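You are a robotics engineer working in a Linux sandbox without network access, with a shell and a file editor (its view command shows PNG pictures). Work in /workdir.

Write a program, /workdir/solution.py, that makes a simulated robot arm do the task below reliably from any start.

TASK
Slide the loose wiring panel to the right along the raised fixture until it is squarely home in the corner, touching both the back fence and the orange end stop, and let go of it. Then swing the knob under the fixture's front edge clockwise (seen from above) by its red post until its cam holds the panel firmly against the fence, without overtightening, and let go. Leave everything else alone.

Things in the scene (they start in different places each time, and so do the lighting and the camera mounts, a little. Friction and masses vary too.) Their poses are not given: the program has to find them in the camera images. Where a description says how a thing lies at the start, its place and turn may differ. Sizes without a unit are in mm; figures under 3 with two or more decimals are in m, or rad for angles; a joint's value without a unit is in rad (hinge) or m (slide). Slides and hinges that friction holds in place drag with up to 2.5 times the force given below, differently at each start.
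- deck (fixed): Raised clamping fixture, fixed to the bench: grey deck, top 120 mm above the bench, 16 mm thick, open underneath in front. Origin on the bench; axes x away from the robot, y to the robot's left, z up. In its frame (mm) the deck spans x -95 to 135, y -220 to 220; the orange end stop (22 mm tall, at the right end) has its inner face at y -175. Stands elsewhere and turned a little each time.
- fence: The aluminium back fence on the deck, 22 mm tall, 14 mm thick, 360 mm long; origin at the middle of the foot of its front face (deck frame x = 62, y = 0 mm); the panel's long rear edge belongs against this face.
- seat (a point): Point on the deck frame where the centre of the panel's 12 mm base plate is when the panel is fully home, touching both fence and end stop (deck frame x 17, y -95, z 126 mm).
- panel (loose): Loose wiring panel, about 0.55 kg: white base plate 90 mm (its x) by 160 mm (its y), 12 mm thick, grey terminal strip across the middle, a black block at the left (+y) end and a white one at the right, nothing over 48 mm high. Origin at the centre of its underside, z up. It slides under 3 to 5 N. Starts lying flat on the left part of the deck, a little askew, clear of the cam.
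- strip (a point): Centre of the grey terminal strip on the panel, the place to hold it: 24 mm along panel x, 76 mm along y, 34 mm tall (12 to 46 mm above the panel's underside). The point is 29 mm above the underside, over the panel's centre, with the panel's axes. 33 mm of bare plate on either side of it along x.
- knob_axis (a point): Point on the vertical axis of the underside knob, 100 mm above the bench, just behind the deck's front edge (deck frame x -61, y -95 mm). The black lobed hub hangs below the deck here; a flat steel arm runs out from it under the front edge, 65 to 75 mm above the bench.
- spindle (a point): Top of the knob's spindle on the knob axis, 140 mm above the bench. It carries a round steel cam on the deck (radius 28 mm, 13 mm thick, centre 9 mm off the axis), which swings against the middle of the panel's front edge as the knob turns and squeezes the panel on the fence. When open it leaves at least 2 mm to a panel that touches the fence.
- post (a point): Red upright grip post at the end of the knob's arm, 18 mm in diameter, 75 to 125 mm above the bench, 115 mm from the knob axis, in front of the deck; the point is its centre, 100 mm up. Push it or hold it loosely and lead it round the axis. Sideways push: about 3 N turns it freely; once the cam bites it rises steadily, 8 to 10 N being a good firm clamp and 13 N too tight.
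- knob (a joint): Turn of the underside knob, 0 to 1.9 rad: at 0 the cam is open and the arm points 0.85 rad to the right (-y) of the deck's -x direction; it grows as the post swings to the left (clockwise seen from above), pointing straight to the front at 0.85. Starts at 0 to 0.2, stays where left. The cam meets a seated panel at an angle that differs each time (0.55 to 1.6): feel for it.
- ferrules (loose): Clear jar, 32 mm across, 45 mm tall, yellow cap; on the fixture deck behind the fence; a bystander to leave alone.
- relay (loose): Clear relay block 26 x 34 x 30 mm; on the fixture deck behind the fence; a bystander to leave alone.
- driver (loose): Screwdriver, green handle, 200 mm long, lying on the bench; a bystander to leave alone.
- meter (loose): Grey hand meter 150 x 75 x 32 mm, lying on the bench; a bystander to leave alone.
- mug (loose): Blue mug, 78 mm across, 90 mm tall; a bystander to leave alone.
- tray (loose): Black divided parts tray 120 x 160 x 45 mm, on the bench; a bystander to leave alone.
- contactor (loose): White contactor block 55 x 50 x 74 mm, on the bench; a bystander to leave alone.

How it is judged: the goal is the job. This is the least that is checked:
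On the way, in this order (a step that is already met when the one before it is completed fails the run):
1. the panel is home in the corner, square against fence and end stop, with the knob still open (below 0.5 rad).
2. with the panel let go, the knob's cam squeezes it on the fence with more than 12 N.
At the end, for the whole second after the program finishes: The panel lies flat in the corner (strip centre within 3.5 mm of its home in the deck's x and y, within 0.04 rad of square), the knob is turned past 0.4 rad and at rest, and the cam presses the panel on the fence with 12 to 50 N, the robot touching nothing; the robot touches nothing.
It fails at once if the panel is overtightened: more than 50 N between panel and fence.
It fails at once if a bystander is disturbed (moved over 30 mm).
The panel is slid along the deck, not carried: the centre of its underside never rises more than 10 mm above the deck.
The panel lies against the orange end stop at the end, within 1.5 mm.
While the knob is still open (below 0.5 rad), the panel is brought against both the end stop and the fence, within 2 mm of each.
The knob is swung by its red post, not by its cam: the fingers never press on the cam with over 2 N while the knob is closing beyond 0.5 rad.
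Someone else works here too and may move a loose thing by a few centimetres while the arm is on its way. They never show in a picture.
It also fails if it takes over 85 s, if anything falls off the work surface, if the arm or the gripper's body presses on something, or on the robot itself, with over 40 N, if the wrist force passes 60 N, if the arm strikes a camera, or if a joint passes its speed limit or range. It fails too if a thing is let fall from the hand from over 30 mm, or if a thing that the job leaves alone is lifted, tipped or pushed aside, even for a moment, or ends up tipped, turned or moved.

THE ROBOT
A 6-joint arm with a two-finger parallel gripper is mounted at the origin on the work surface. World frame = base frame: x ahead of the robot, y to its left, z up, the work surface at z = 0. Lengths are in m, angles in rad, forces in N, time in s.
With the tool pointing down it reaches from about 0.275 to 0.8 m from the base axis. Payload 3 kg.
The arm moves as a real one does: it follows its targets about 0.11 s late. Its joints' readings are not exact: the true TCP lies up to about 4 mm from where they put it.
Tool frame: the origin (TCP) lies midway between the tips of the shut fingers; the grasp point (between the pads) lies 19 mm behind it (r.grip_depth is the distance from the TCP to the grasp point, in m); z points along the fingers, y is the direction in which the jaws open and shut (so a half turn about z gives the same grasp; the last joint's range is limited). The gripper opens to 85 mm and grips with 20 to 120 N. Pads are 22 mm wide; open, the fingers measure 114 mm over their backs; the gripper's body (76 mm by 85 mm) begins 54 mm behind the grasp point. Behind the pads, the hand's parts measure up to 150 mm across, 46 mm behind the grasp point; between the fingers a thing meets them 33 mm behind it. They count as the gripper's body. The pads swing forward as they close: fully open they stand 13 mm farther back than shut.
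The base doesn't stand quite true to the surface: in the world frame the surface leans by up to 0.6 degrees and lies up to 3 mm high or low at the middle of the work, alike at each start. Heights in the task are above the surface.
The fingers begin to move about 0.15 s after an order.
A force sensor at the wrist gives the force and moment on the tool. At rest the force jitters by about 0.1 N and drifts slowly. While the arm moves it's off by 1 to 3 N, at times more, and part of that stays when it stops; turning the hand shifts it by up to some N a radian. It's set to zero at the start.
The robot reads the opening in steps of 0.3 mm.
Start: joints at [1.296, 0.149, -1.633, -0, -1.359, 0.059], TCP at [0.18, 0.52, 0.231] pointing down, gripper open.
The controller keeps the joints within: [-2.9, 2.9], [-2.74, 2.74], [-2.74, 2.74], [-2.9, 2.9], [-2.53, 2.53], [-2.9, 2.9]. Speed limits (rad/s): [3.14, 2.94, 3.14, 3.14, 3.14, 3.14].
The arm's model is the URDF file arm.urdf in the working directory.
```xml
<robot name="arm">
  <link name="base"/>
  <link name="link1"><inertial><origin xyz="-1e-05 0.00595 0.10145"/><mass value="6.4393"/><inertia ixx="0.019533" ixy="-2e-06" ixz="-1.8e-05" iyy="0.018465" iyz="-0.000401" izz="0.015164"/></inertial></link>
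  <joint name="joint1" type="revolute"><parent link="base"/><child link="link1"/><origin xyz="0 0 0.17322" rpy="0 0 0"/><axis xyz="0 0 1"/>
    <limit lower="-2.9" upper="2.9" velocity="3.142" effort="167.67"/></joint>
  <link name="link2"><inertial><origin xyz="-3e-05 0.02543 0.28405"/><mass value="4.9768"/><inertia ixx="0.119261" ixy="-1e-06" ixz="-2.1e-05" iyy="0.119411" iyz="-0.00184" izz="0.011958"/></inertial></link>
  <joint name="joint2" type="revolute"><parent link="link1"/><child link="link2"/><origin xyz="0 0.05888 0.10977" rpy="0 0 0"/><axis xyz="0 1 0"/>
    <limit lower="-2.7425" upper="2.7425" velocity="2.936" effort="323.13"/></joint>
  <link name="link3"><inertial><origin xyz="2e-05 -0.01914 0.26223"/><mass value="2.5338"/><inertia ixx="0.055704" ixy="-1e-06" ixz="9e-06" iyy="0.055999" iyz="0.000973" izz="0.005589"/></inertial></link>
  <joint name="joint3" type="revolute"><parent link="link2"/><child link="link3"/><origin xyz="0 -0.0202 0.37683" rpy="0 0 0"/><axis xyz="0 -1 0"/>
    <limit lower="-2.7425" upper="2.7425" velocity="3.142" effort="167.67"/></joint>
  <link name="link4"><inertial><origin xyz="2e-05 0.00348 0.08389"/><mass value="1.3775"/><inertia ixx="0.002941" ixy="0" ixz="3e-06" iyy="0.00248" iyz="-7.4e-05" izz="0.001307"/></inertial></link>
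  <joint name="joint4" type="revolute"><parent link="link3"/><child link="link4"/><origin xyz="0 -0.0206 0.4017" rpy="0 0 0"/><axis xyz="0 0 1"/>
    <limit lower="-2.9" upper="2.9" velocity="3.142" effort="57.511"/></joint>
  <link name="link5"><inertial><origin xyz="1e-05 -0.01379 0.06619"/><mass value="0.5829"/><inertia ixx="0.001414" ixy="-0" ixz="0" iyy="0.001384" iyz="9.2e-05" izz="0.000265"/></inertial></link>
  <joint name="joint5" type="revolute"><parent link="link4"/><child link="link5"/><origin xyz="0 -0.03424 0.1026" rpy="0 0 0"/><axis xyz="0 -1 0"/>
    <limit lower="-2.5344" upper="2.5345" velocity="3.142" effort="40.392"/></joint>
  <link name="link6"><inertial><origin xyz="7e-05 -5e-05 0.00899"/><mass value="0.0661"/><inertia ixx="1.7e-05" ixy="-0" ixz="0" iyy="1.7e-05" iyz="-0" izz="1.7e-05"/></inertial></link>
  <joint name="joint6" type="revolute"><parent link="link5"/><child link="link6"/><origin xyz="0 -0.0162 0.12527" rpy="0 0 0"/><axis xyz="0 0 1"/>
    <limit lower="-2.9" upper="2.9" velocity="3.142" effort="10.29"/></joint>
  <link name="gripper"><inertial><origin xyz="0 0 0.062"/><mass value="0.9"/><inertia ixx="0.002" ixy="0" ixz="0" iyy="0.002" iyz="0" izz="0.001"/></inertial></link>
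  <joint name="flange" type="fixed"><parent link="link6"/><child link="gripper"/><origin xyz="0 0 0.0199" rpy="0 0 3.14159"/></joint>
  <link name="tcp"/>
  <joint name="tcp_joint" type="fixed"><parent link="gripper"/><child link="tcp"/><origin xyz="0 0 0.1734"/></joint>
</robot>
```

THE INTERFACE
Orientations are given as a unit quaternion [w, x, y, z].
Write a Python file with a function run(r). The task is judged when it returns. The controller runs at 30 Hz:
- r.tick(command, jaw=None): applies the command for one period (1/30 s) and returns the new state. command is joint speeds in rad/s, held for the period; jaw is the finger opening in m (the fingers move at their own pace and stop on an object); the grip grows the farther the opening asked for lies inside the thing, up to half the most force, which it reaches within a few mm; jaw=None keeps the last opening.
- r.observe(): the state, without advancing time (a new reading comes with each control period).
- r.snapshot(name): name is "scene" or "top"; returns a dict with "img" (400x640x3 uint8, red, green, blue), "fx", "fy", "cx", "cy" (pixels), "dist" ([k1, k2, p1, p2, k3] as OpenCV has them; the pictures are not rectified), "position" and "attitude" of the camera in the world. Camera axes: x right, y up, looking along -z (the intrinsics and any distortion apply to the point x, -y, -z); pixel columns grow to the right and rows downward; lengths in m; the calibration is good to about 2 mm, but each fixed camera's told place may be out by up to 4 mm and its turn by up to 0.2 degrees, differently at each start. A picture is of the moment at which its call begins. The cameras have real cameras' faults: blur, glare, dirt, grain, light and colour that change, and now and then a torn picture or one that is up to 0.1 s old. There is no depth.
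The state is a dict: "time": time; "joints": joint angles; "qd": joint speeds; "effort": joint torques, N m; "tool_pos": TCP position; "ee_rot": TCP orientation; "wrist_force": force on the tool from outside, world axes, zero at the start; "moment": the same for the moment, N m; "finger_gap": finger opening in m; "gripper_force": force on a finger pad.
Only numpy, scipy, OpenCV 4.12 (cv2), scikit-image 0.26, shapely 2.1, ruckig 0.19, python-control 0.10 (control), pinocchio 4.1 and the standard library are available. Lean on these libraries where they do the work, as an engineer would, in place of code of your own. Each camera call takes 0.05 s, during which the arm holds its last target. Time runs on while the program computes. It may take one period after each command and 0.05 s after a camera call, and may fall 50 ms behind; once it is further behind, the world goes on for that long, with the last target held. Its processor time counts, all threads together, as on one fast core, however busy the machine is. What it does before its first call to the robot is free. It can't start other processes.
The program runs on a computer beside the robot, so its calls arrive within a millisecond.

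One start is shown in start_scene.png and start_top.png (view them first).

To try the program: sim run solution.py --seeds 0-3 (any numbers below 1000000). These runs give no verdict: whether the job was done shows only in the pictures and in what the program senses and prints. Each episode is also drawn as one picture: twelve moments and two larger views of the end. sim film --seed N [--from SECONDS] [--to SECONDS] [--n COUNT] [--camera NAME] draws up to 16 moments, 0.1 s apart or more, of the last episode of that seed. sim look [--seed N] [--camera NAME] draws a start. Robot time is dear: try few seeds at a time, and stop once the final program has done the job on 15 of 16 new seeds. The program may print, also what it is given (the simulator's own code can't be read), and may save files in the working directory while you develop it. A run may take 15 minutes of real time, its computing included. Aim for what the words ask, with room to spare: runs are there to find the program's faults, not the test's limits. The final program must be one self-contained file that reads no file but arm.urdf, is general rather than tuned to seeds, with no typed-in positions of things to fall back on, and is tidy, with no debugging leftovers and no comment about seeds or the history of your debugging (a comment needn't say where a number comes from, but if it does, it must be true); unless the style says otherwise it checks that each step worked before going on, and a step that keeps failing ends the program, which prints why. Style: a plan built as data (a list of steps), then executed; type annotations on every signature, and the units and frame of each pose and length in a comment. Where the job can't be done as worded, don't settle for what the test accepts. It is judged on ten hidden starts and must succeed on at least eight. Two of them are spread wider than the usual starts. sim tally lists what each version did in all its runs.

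View /workdir/start_scene.png

View /workdir/start_top.png

```bash
cd /workdir; ls -la; sim --help; cat arm.urdf | head -50; nproc; python -V
```

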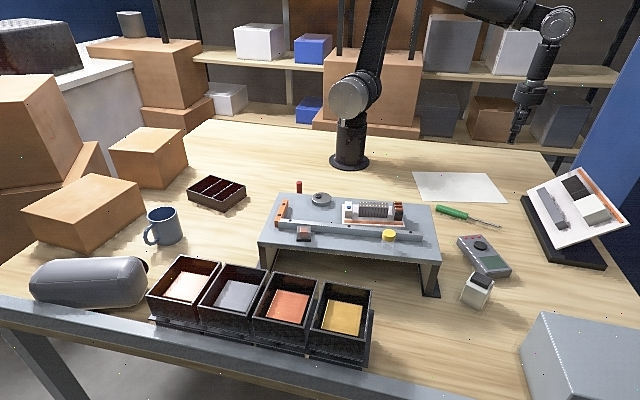

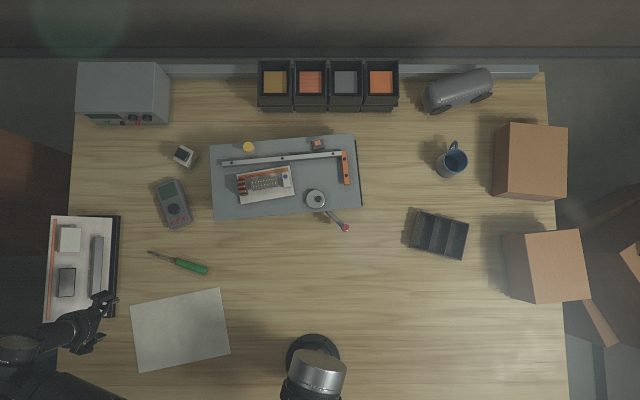

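```text
total 760
drwxr-xr-x  3 agent agent   4096 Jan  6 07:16 .
drwxr-xr-x 23 root  root    4096 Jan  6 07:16 ..
-rw-r--r--  1 agent agent   3056 Jan  1  1970 arm.urdf
drwxr-xr-x  2 agent agent   4096 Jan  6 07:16 pics
-rw-r--r--  1 agent agent 418320 Jan  1  1970 start_scene.png
-rw-r--r--  1 agent agent 339230 Jan  1  1970 start_top.png
usage: sim [-h] {run,look,film,tally} ...

positional arguments:
  {run,look,film,tally}

options:
  -h, --help            show this help message and exit
<robot name="arm">
  <link name="base"/>
  <link name="link1"><inertial><origin xyz="-1e-05 0.00595 0.10145"/><mass value="6.4393"/><inertia ixx="0.019533" ixy="-2e-06" ixz="-1.8e-05" iyy="0.018465" iyz="-0.000401" izz="0.015164"/></inertial></link>
  <joint name="joint1" type="revolute"><parent link="base"/><child link="link1"/><origin xyz="0 0 0.17322" rpy="0 0 0"/><axis xyz="0 0 1"/>
    <limit lower="-2.9" upper="2.9" velocity="3.142" effort="167.67"/></joint>
  <link name="link2"><inertial><origin xyz="-3e-05 0.02543 0.28405"/><mass value="4.9768"/><inertia ixx="0.119261" ixy="-1e-06" ixz="-2.1e-05" iyy="0.119411" iyz="-0.00184" izz="0.011958"/></inertial></link>
  <joint name="joint2" type="revolute"><parent link="link1"/><child link="link2"/><origin xyz="0 0.05888 0.10977" rpy="0 0 0"/><axis xyz="0 1 0"/>
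    <limit lower="-2.7425" upper="2.7425" velocity="2.936" effort="323.13"/></joint>
  <link name="link3"><inertial><origin xyz="2e-05 -0.01914 0.26223"/><mass value="2.5338"/><inertia ixx="0.055704" ixy="-1e-06" ixz="9e-06" iyy="0.055999" iyz="0.000973" izz="0.005589"/></inertial></link>
  <joint name="joint3" type="revolute"><parent link="link2"/><child link="link3"/><origin xyz="0 -0.0202 0.37683" rpy="0 0 0"/><axis xyz="0 -1 0"/>
    <limit lower="-2.7425" upper="2.7425" velocity="3.142" effort="167.67"/></joint>
  <link name="link4"><inertial><origin xyz="2e-05 0.00348 0.08389"/><mass value="1.3775"/><inertia ixx="0.002941" ixy="0" ixz="3e-06" iyy="0.00248" iyz="-7.4e-05" izz="0.001307"/></inertial></link>
  <joint name="joint4" type="revolute"><parent link="link3"/><child link="link4"/><origin xyz="0 -0.0206 0.4017" rpy="0 0 0"/><axis xyz="0 0 1"/>
    <limit lower="-2.9" upper="2.9" velocity="3.142" effort="57.511"/></joint>
  <link name="link5"><inertial><origin xyz="1e-05 -0.01379 0.06619"/><mass value="0.5829"/><inertia ixx="0.001414" ixy="-0" ixz="0" iyy="0.001384" iyz="9.2e-05" izz="0.000265"/></inertial></link>
  <joint name="joint5" type="revolute"><parent link="link4"/><child link="link5"/><origin xyz="0 -0.03424 0.1026" rpy="0 0 0"/><axis xyz="0 -1 0"/>
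    <limit lower="-2.5344" upper="2.5345" velocity="3.142" effort="40.392"/></joint>
  <link name="link6"><inertial><origin xyz="7e-05 -5e-05 0.00899"/><mass value="0.0661"/><inertia ixx="1.7e-05" ixy="-0" ixz="0" iyy="1.7e-05" iyz="-0" izz="1.7e-05"/></inertial></link>
  <joint name="joint6" type="revolute"><parent link="link5"/><child link="link6"/><origin xyz="0 -0.0162 0.12527" rpy="0 0 0"/><axis xyz="0 0 1"/>
    <limit lower="-2.9" upper="2.9" velocity="3.142" effort="10.29"/></joint>
  <link name="gripper"><inertial><origin xyz="0 0 0.062"/><mass value="0.9"/><inertia ixx="0.002" ixy="0" ixz="0" iyy="0.002" iyz="0" izz="0.001"/></inertial></link>
  <joint name="flange" type="fixed"><parent link="link6"/><child link="gripper"/><origin xyz="0 0 0.0199" rpy="0 0 3.14159"/></joint>
  <link name="tcp"/>
  <joint name="tcp_joint" type="fixed"><parent link="gripper"/><child link="tcp"/><origin xyz="0 0 0.1734"/></joint>
</robot>4
Python 3.13.15
```

```bash
cd /workdir; for c in run look film tally; do sim $c --help; done; ls pics
python -c "
import cv2
for n,(x,y) in dict(top=(190,110),scene=(250,160)).items():
    im=cv2.imread(f'start_{n}.png'); cv2.imwrite(f'/tmp/z_{n}.png',cv2.resize(im[y:y+140,x:x+200],None,fx=6,fy=6,interpolation=cv2.INTER_CUBIC))
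"
```

View /tmp/z_top.png

View /tmp/z_scene.png

```text
usage: sim run [-h] [--seeds SEEDS] [--film] program

positional arguments:
  program

options:
  -h, --help     show this help message and exit
  --seeds SEEDS
  --film
usage: sim look [-h] [--seed SEED] [--camera CAMERA]

options:
  -h, --help       show this help message and exit
  --seed SEED
  --camera CAMERA
usage: sim film [-h] [--seed SEED] [--from START] [--to STOP] [--n N]
                [--camera CAMERA]

options:
  -h, --help       show this help message and exit
  --seed SEED
  --from START
  --to STOP
  --n N
  --camera CAMERA
usage: sim tally [-h] [program]

positional arguments:
  program

options:
  -h, --help  show this help message and exit
```

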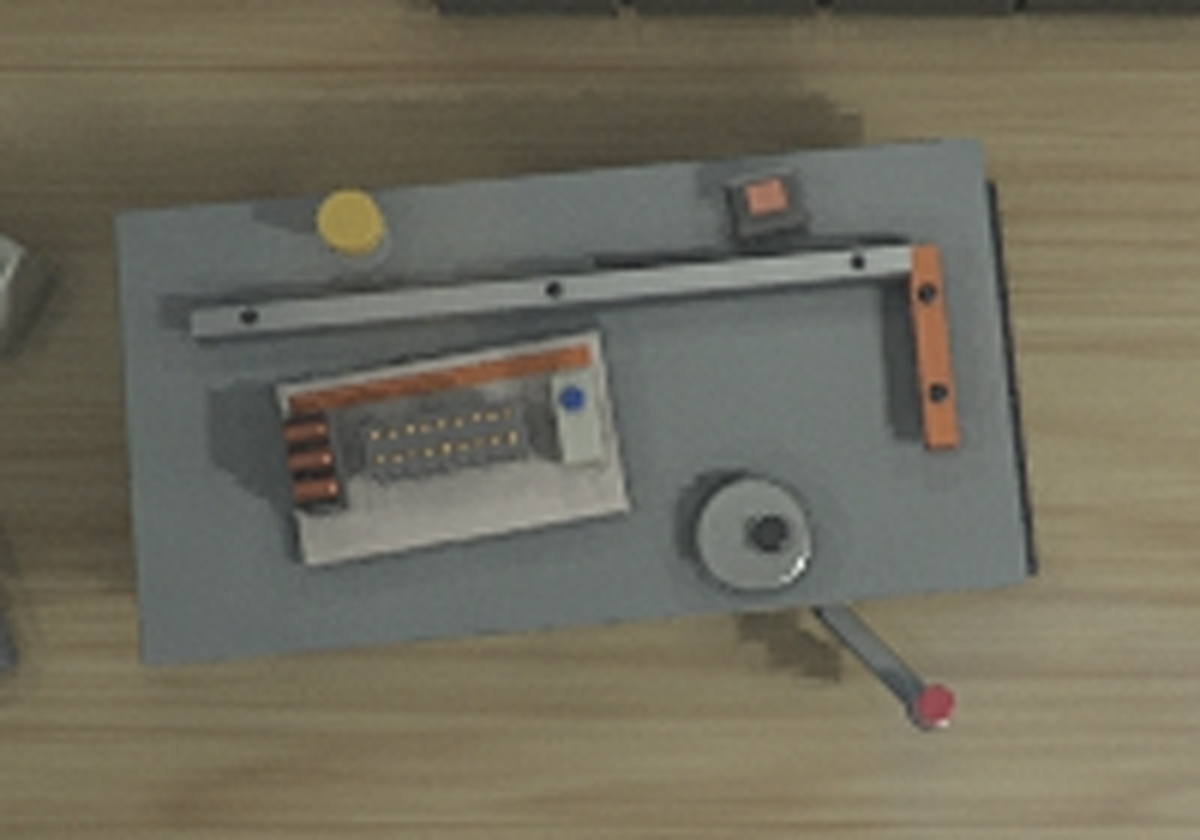

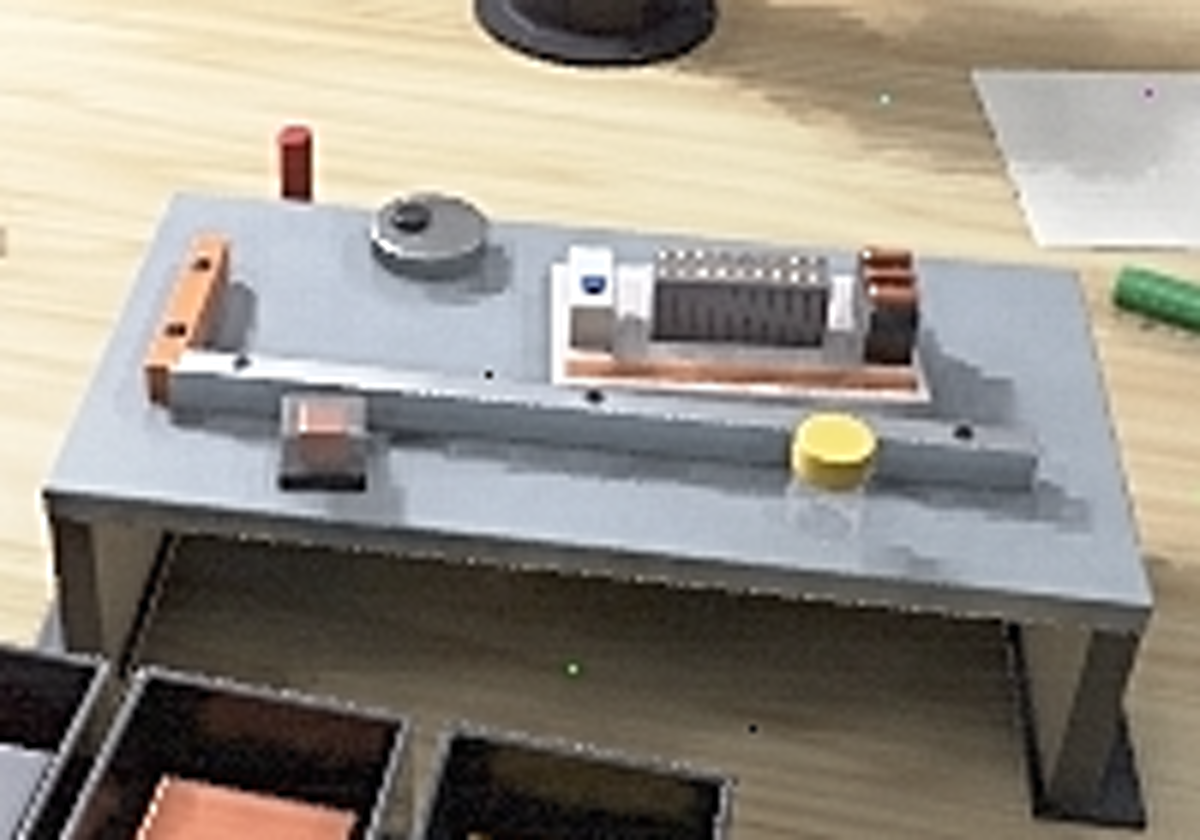

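```bash
cd /workdir; mkdir -p dev data; cat > dev/cap.py <<'E'
import pickle,time,os
def run(r):
    s=r.observe()
    d={'state':s,'top':[r.snapshot('top') for _ in range(4)],'scene':[r.snapshot('scene') for _ in range(4)]}
    n=len(os.listdir('data'))
    name=f"data/cap_{abs(hash(d['top'][0]['img'].tobytes()))%10**6}.pkl"
    pickle.dump(d,open(name,'wb'))
    print(name, r.grip_depth, s)
    for c in('top','scene'): print({k:v for k,v in d[c][0].items() if k!='img'})
E
time sim run dev/cap.py --seeds 0-3; ls data pics
```

```text
seed 0: ran (1.7 s)
  peaks (forces smoothed over 0.04 s; joint_speed as a share of its limit): {'wrist_N': 0.04, 'joint_speed': 0.0}
  printed:
    data/cap_412135.pkl 0.0187 {'time': 0.0, 'joints': array([ 1.29588379e+00,  1.49594563e-01, -1.63352267e+00,  8.24791436e-05,
           -1.35950162e+00,  5.88694129e-02]), 'qd': array([ 1.75916739e-03, -8.58129265e-04, -3.97904132e-03, -1.95609572e-03,
           -2.99540183e-03,  8.42828759e-05]), 'effort': array([ 1.11946607e-01, -2.50467830e+01,  2.53875687e+01, -6.78961952e-01,
            7.85055935e-03,  1.33167228e-03]), 'tool_pos': array([0.18010148, 0.51942364, 0.23076674]), 'ee_rot': array([ 2.90170818e-04,  8.14749843e-01,  5.79812408e-01, -4.25088703e-04]), 'wrist_force': array([0., 0., 0.]), 'moment': array([-4.53478238e-05, -6.38058368e-04,  3.85968142e-04]), 'gripper_force': 0.0, 'finger_gap': 0.085424}
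    {'fx': 384.49444444444447, 'fy': 384.49444444444447, 'cx': 319.5, 'cy': 199.5, 'dist': array([-0.,  0.,  0.,  0.,  0.]), 'position': array([ 0.34041462, -0.00229419,  1.24979337]), 'attitude': array([-0.70345693, -0.04674455,  0.05530112,  0.70703966])}
    {'fx': 341.5, 'fy': 341.5, 'cx': 317.25, 'cy': 204.75, 'dist': array([0.05, 0.  , 0.  , 0.  , 0.  ]), 'position': array([1.25461862, 0.15671593, 0.67339746]), 'attitude': array([0.56514686, 0.28333902, 0.35033132, 0.6910832 ])}
seed 1: ran (1.7 s)
  peaks (forces smoothed over 0.04 s; joint_speed as a share of its limit): {'wrist_N': 0.04, 'joint_speed': 0.0}
  printed:
    data/cap_634279.pkl 0.0187 {'time': 0.0, 'joints': array([ 1.29589813e+00,  1.49607701e-01, -1.63354266e+00,  6.82100449e-05,
           -1.35949757e+00,  5.89073302e-02]), 'qd': array([-0.00079384,  0.00094156, -0.00343453, -0.00057323,  0.00410882,
            0.00330559]), 'effort': array([ 1.12713264e-01, -2.50514190e+01,  2.53893185e+01, -6.78436923e-01,
            1.17572713e-02,  3.20977153e-03]), 'tool_pos': array([0.18009621, 0.51941757, 0.23075039]), 'ee_rot': array([ 3.04730199e-04,  8.14755805e-01,  5.79804018e-01, -4.32038715e-04]), 'wrist_force': array([0., 0., 0.]), 'moment': array([0.00739546, 0.00493002, 0.00278669]), 'gripper_force': 0.0, 'finger_gap': 0.085424}
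    {'fx': 384.49444444444447, 'fy': 384.49444444444447, 'cx': 319.5, 'cy': 199.5, 'dist': array([-0.,  0.,  0.,  0.,  0.]), 'position': array([0.32530334, 0.00774319, 1.27229147]), 'attitude': array([-0.69811876, -0.05102716,  0.05717183,  0.71186924])}
    {'fx': 341.5, 'fy': 341.5, 'cx': 317.25, 'cy': 204.75, 'dist': array([0.05, 0.  , 0.  , 0.  , 0.  ]), 'position': array([1.25667371, 0.13436404, 0.63716119]), 'attitude': array([0.57480034, 0.29795285, 0.35269507, 0.67559962])}
seed 2: ran (1.7 s)
  peaks (forces smoothed over 0.04 s; joint_speed as a share of its limit): {'wrist_N': 0.04, 'joint_speed': 0.0}
  printed:
    data/cap_237680.pkl 0.0187 {'time': 0.0, 'joints': array([ 1.29591742e+00,  1.49608192e-01, -1.63353344e+00,  8.11423494e-05,
           -1.35951317e+00,  5.89188309e-02]), 'qd': array([-0.00125423, -0.00136345,  0.00206579,  0.00091245,  0.00231995,
           -0.00263036]), 'effort': array([ 1.11959308e-01, -2.50545354e+01,  2.53874306e+01, -6.79032430e-01,
            8.17135281e-03, -2.62911960e-03]), 'tool_pos': array([0.18008198, 0.51942097, 0.23075403]), 'ee_rot': array([ 3.01963119e-04,  8.14754331e-01,  5.79806085e-01, -4.38671810e-04]), 'wrist_force': array([0., 0., 0.]), 'moment': array([-0.00011353,  0.0010744 ,  0.0008102 ]), 'gripper_force': 0.0, 'finger_gap': 0.085424}
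    {'fx': 384.49444444444447, 'fy': 384.49444444444447, 'cx': 319.5, 'cy': 199.5, 'dist': array([-0.,  0.,  0.,  0.,  0.]), 'position': array([0.33496897, 0.02568421, 1.27522558]), 'attitude': array([ 0.7111897 ,  0.03944065, -0.06476049, -0.69889894])}
    {'fx': 341.5, 'fy': 341.5, 'cx': 317.25, 'cy': 204.75, 'dist': array([0.05, 0.  , 0.  , 0.  , 0.  ]), 'position': array([1.27461055, 0.16114226, 0.6611757 ]), 'attitude': array([0.56625478, 0.27685795, 0.36256676, 0.68647691])}
seed 3: ran (1.7 s)
  peaks (forces smoothed over 0.04 s; joint_speed as a share of its limit): {'wrist_N': 0.04, 'joint_speed': 0.0}
  printed:
    data/cap_346017.pkl 0.0187 {'time': 0.0, 'joints': array([ 1.29590352e+00,  1.49605612e-01, -1.63354776e+00,  7.95132578e-05,
           -1.35947828e+00,  5.88997769e-02]), 'qd': array([-0.00186222,  0.00213537,  0.00012211,  0.00164736, -0.00064639,
           -0.00176338]), 'effort': array([ 1.09000325e-01, -2.50597711e+01,  2.53866341e+01, -6.75066098e-01,
            9.83965370e-03, -5.89467911e-04]), 'tool_pos': array([0.1800911 , 0.51942332, 0.23074846]), 'ee_rot': array([ 2.95321249e-04,  8.14752744e-01,  5.79808326e-01, -4.29157711e-04]), 'wrist_force': array([0., 0., 0.]), 'moment': array([-0.00582203,  0.00091189,  0.00443828]), 'gripper_force': 0.0, 'finger_gap': 0.085424}
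    {'fx': 384.49444444444447, 'fy': 384.49444444444447, 'cx': 319.5, 'cy': 199.5, 'dist': array([-0.,  0.,  0.,  0.,  0.]), 'position': array([0.34822638, 0.00877545, 1.27676884]), 'attitude': array([ 0.71404192,  0.04189595, -0.04186672, -0.69759303])}
    {'fx': 341.5, 'fy': 341.5, 'cx': 317.25, 'cy': 204.75, 'dist': array([0.05, 0.  , 0.  , 0.  , 0.  ]), 'position': array([1.27317941, 0.14526157, 0.66245551]), 'attitude': array([0.56875949, 0.28286339, 0.3554025 , 0.68570403])}
4 run
data:
cap_237680.pkl
cap_346017.pkl
cap_412135.pkl
cap_634279.pkl

pics:

real	0m10.910s
user	0m0.037s
sys	0m0.000s
```

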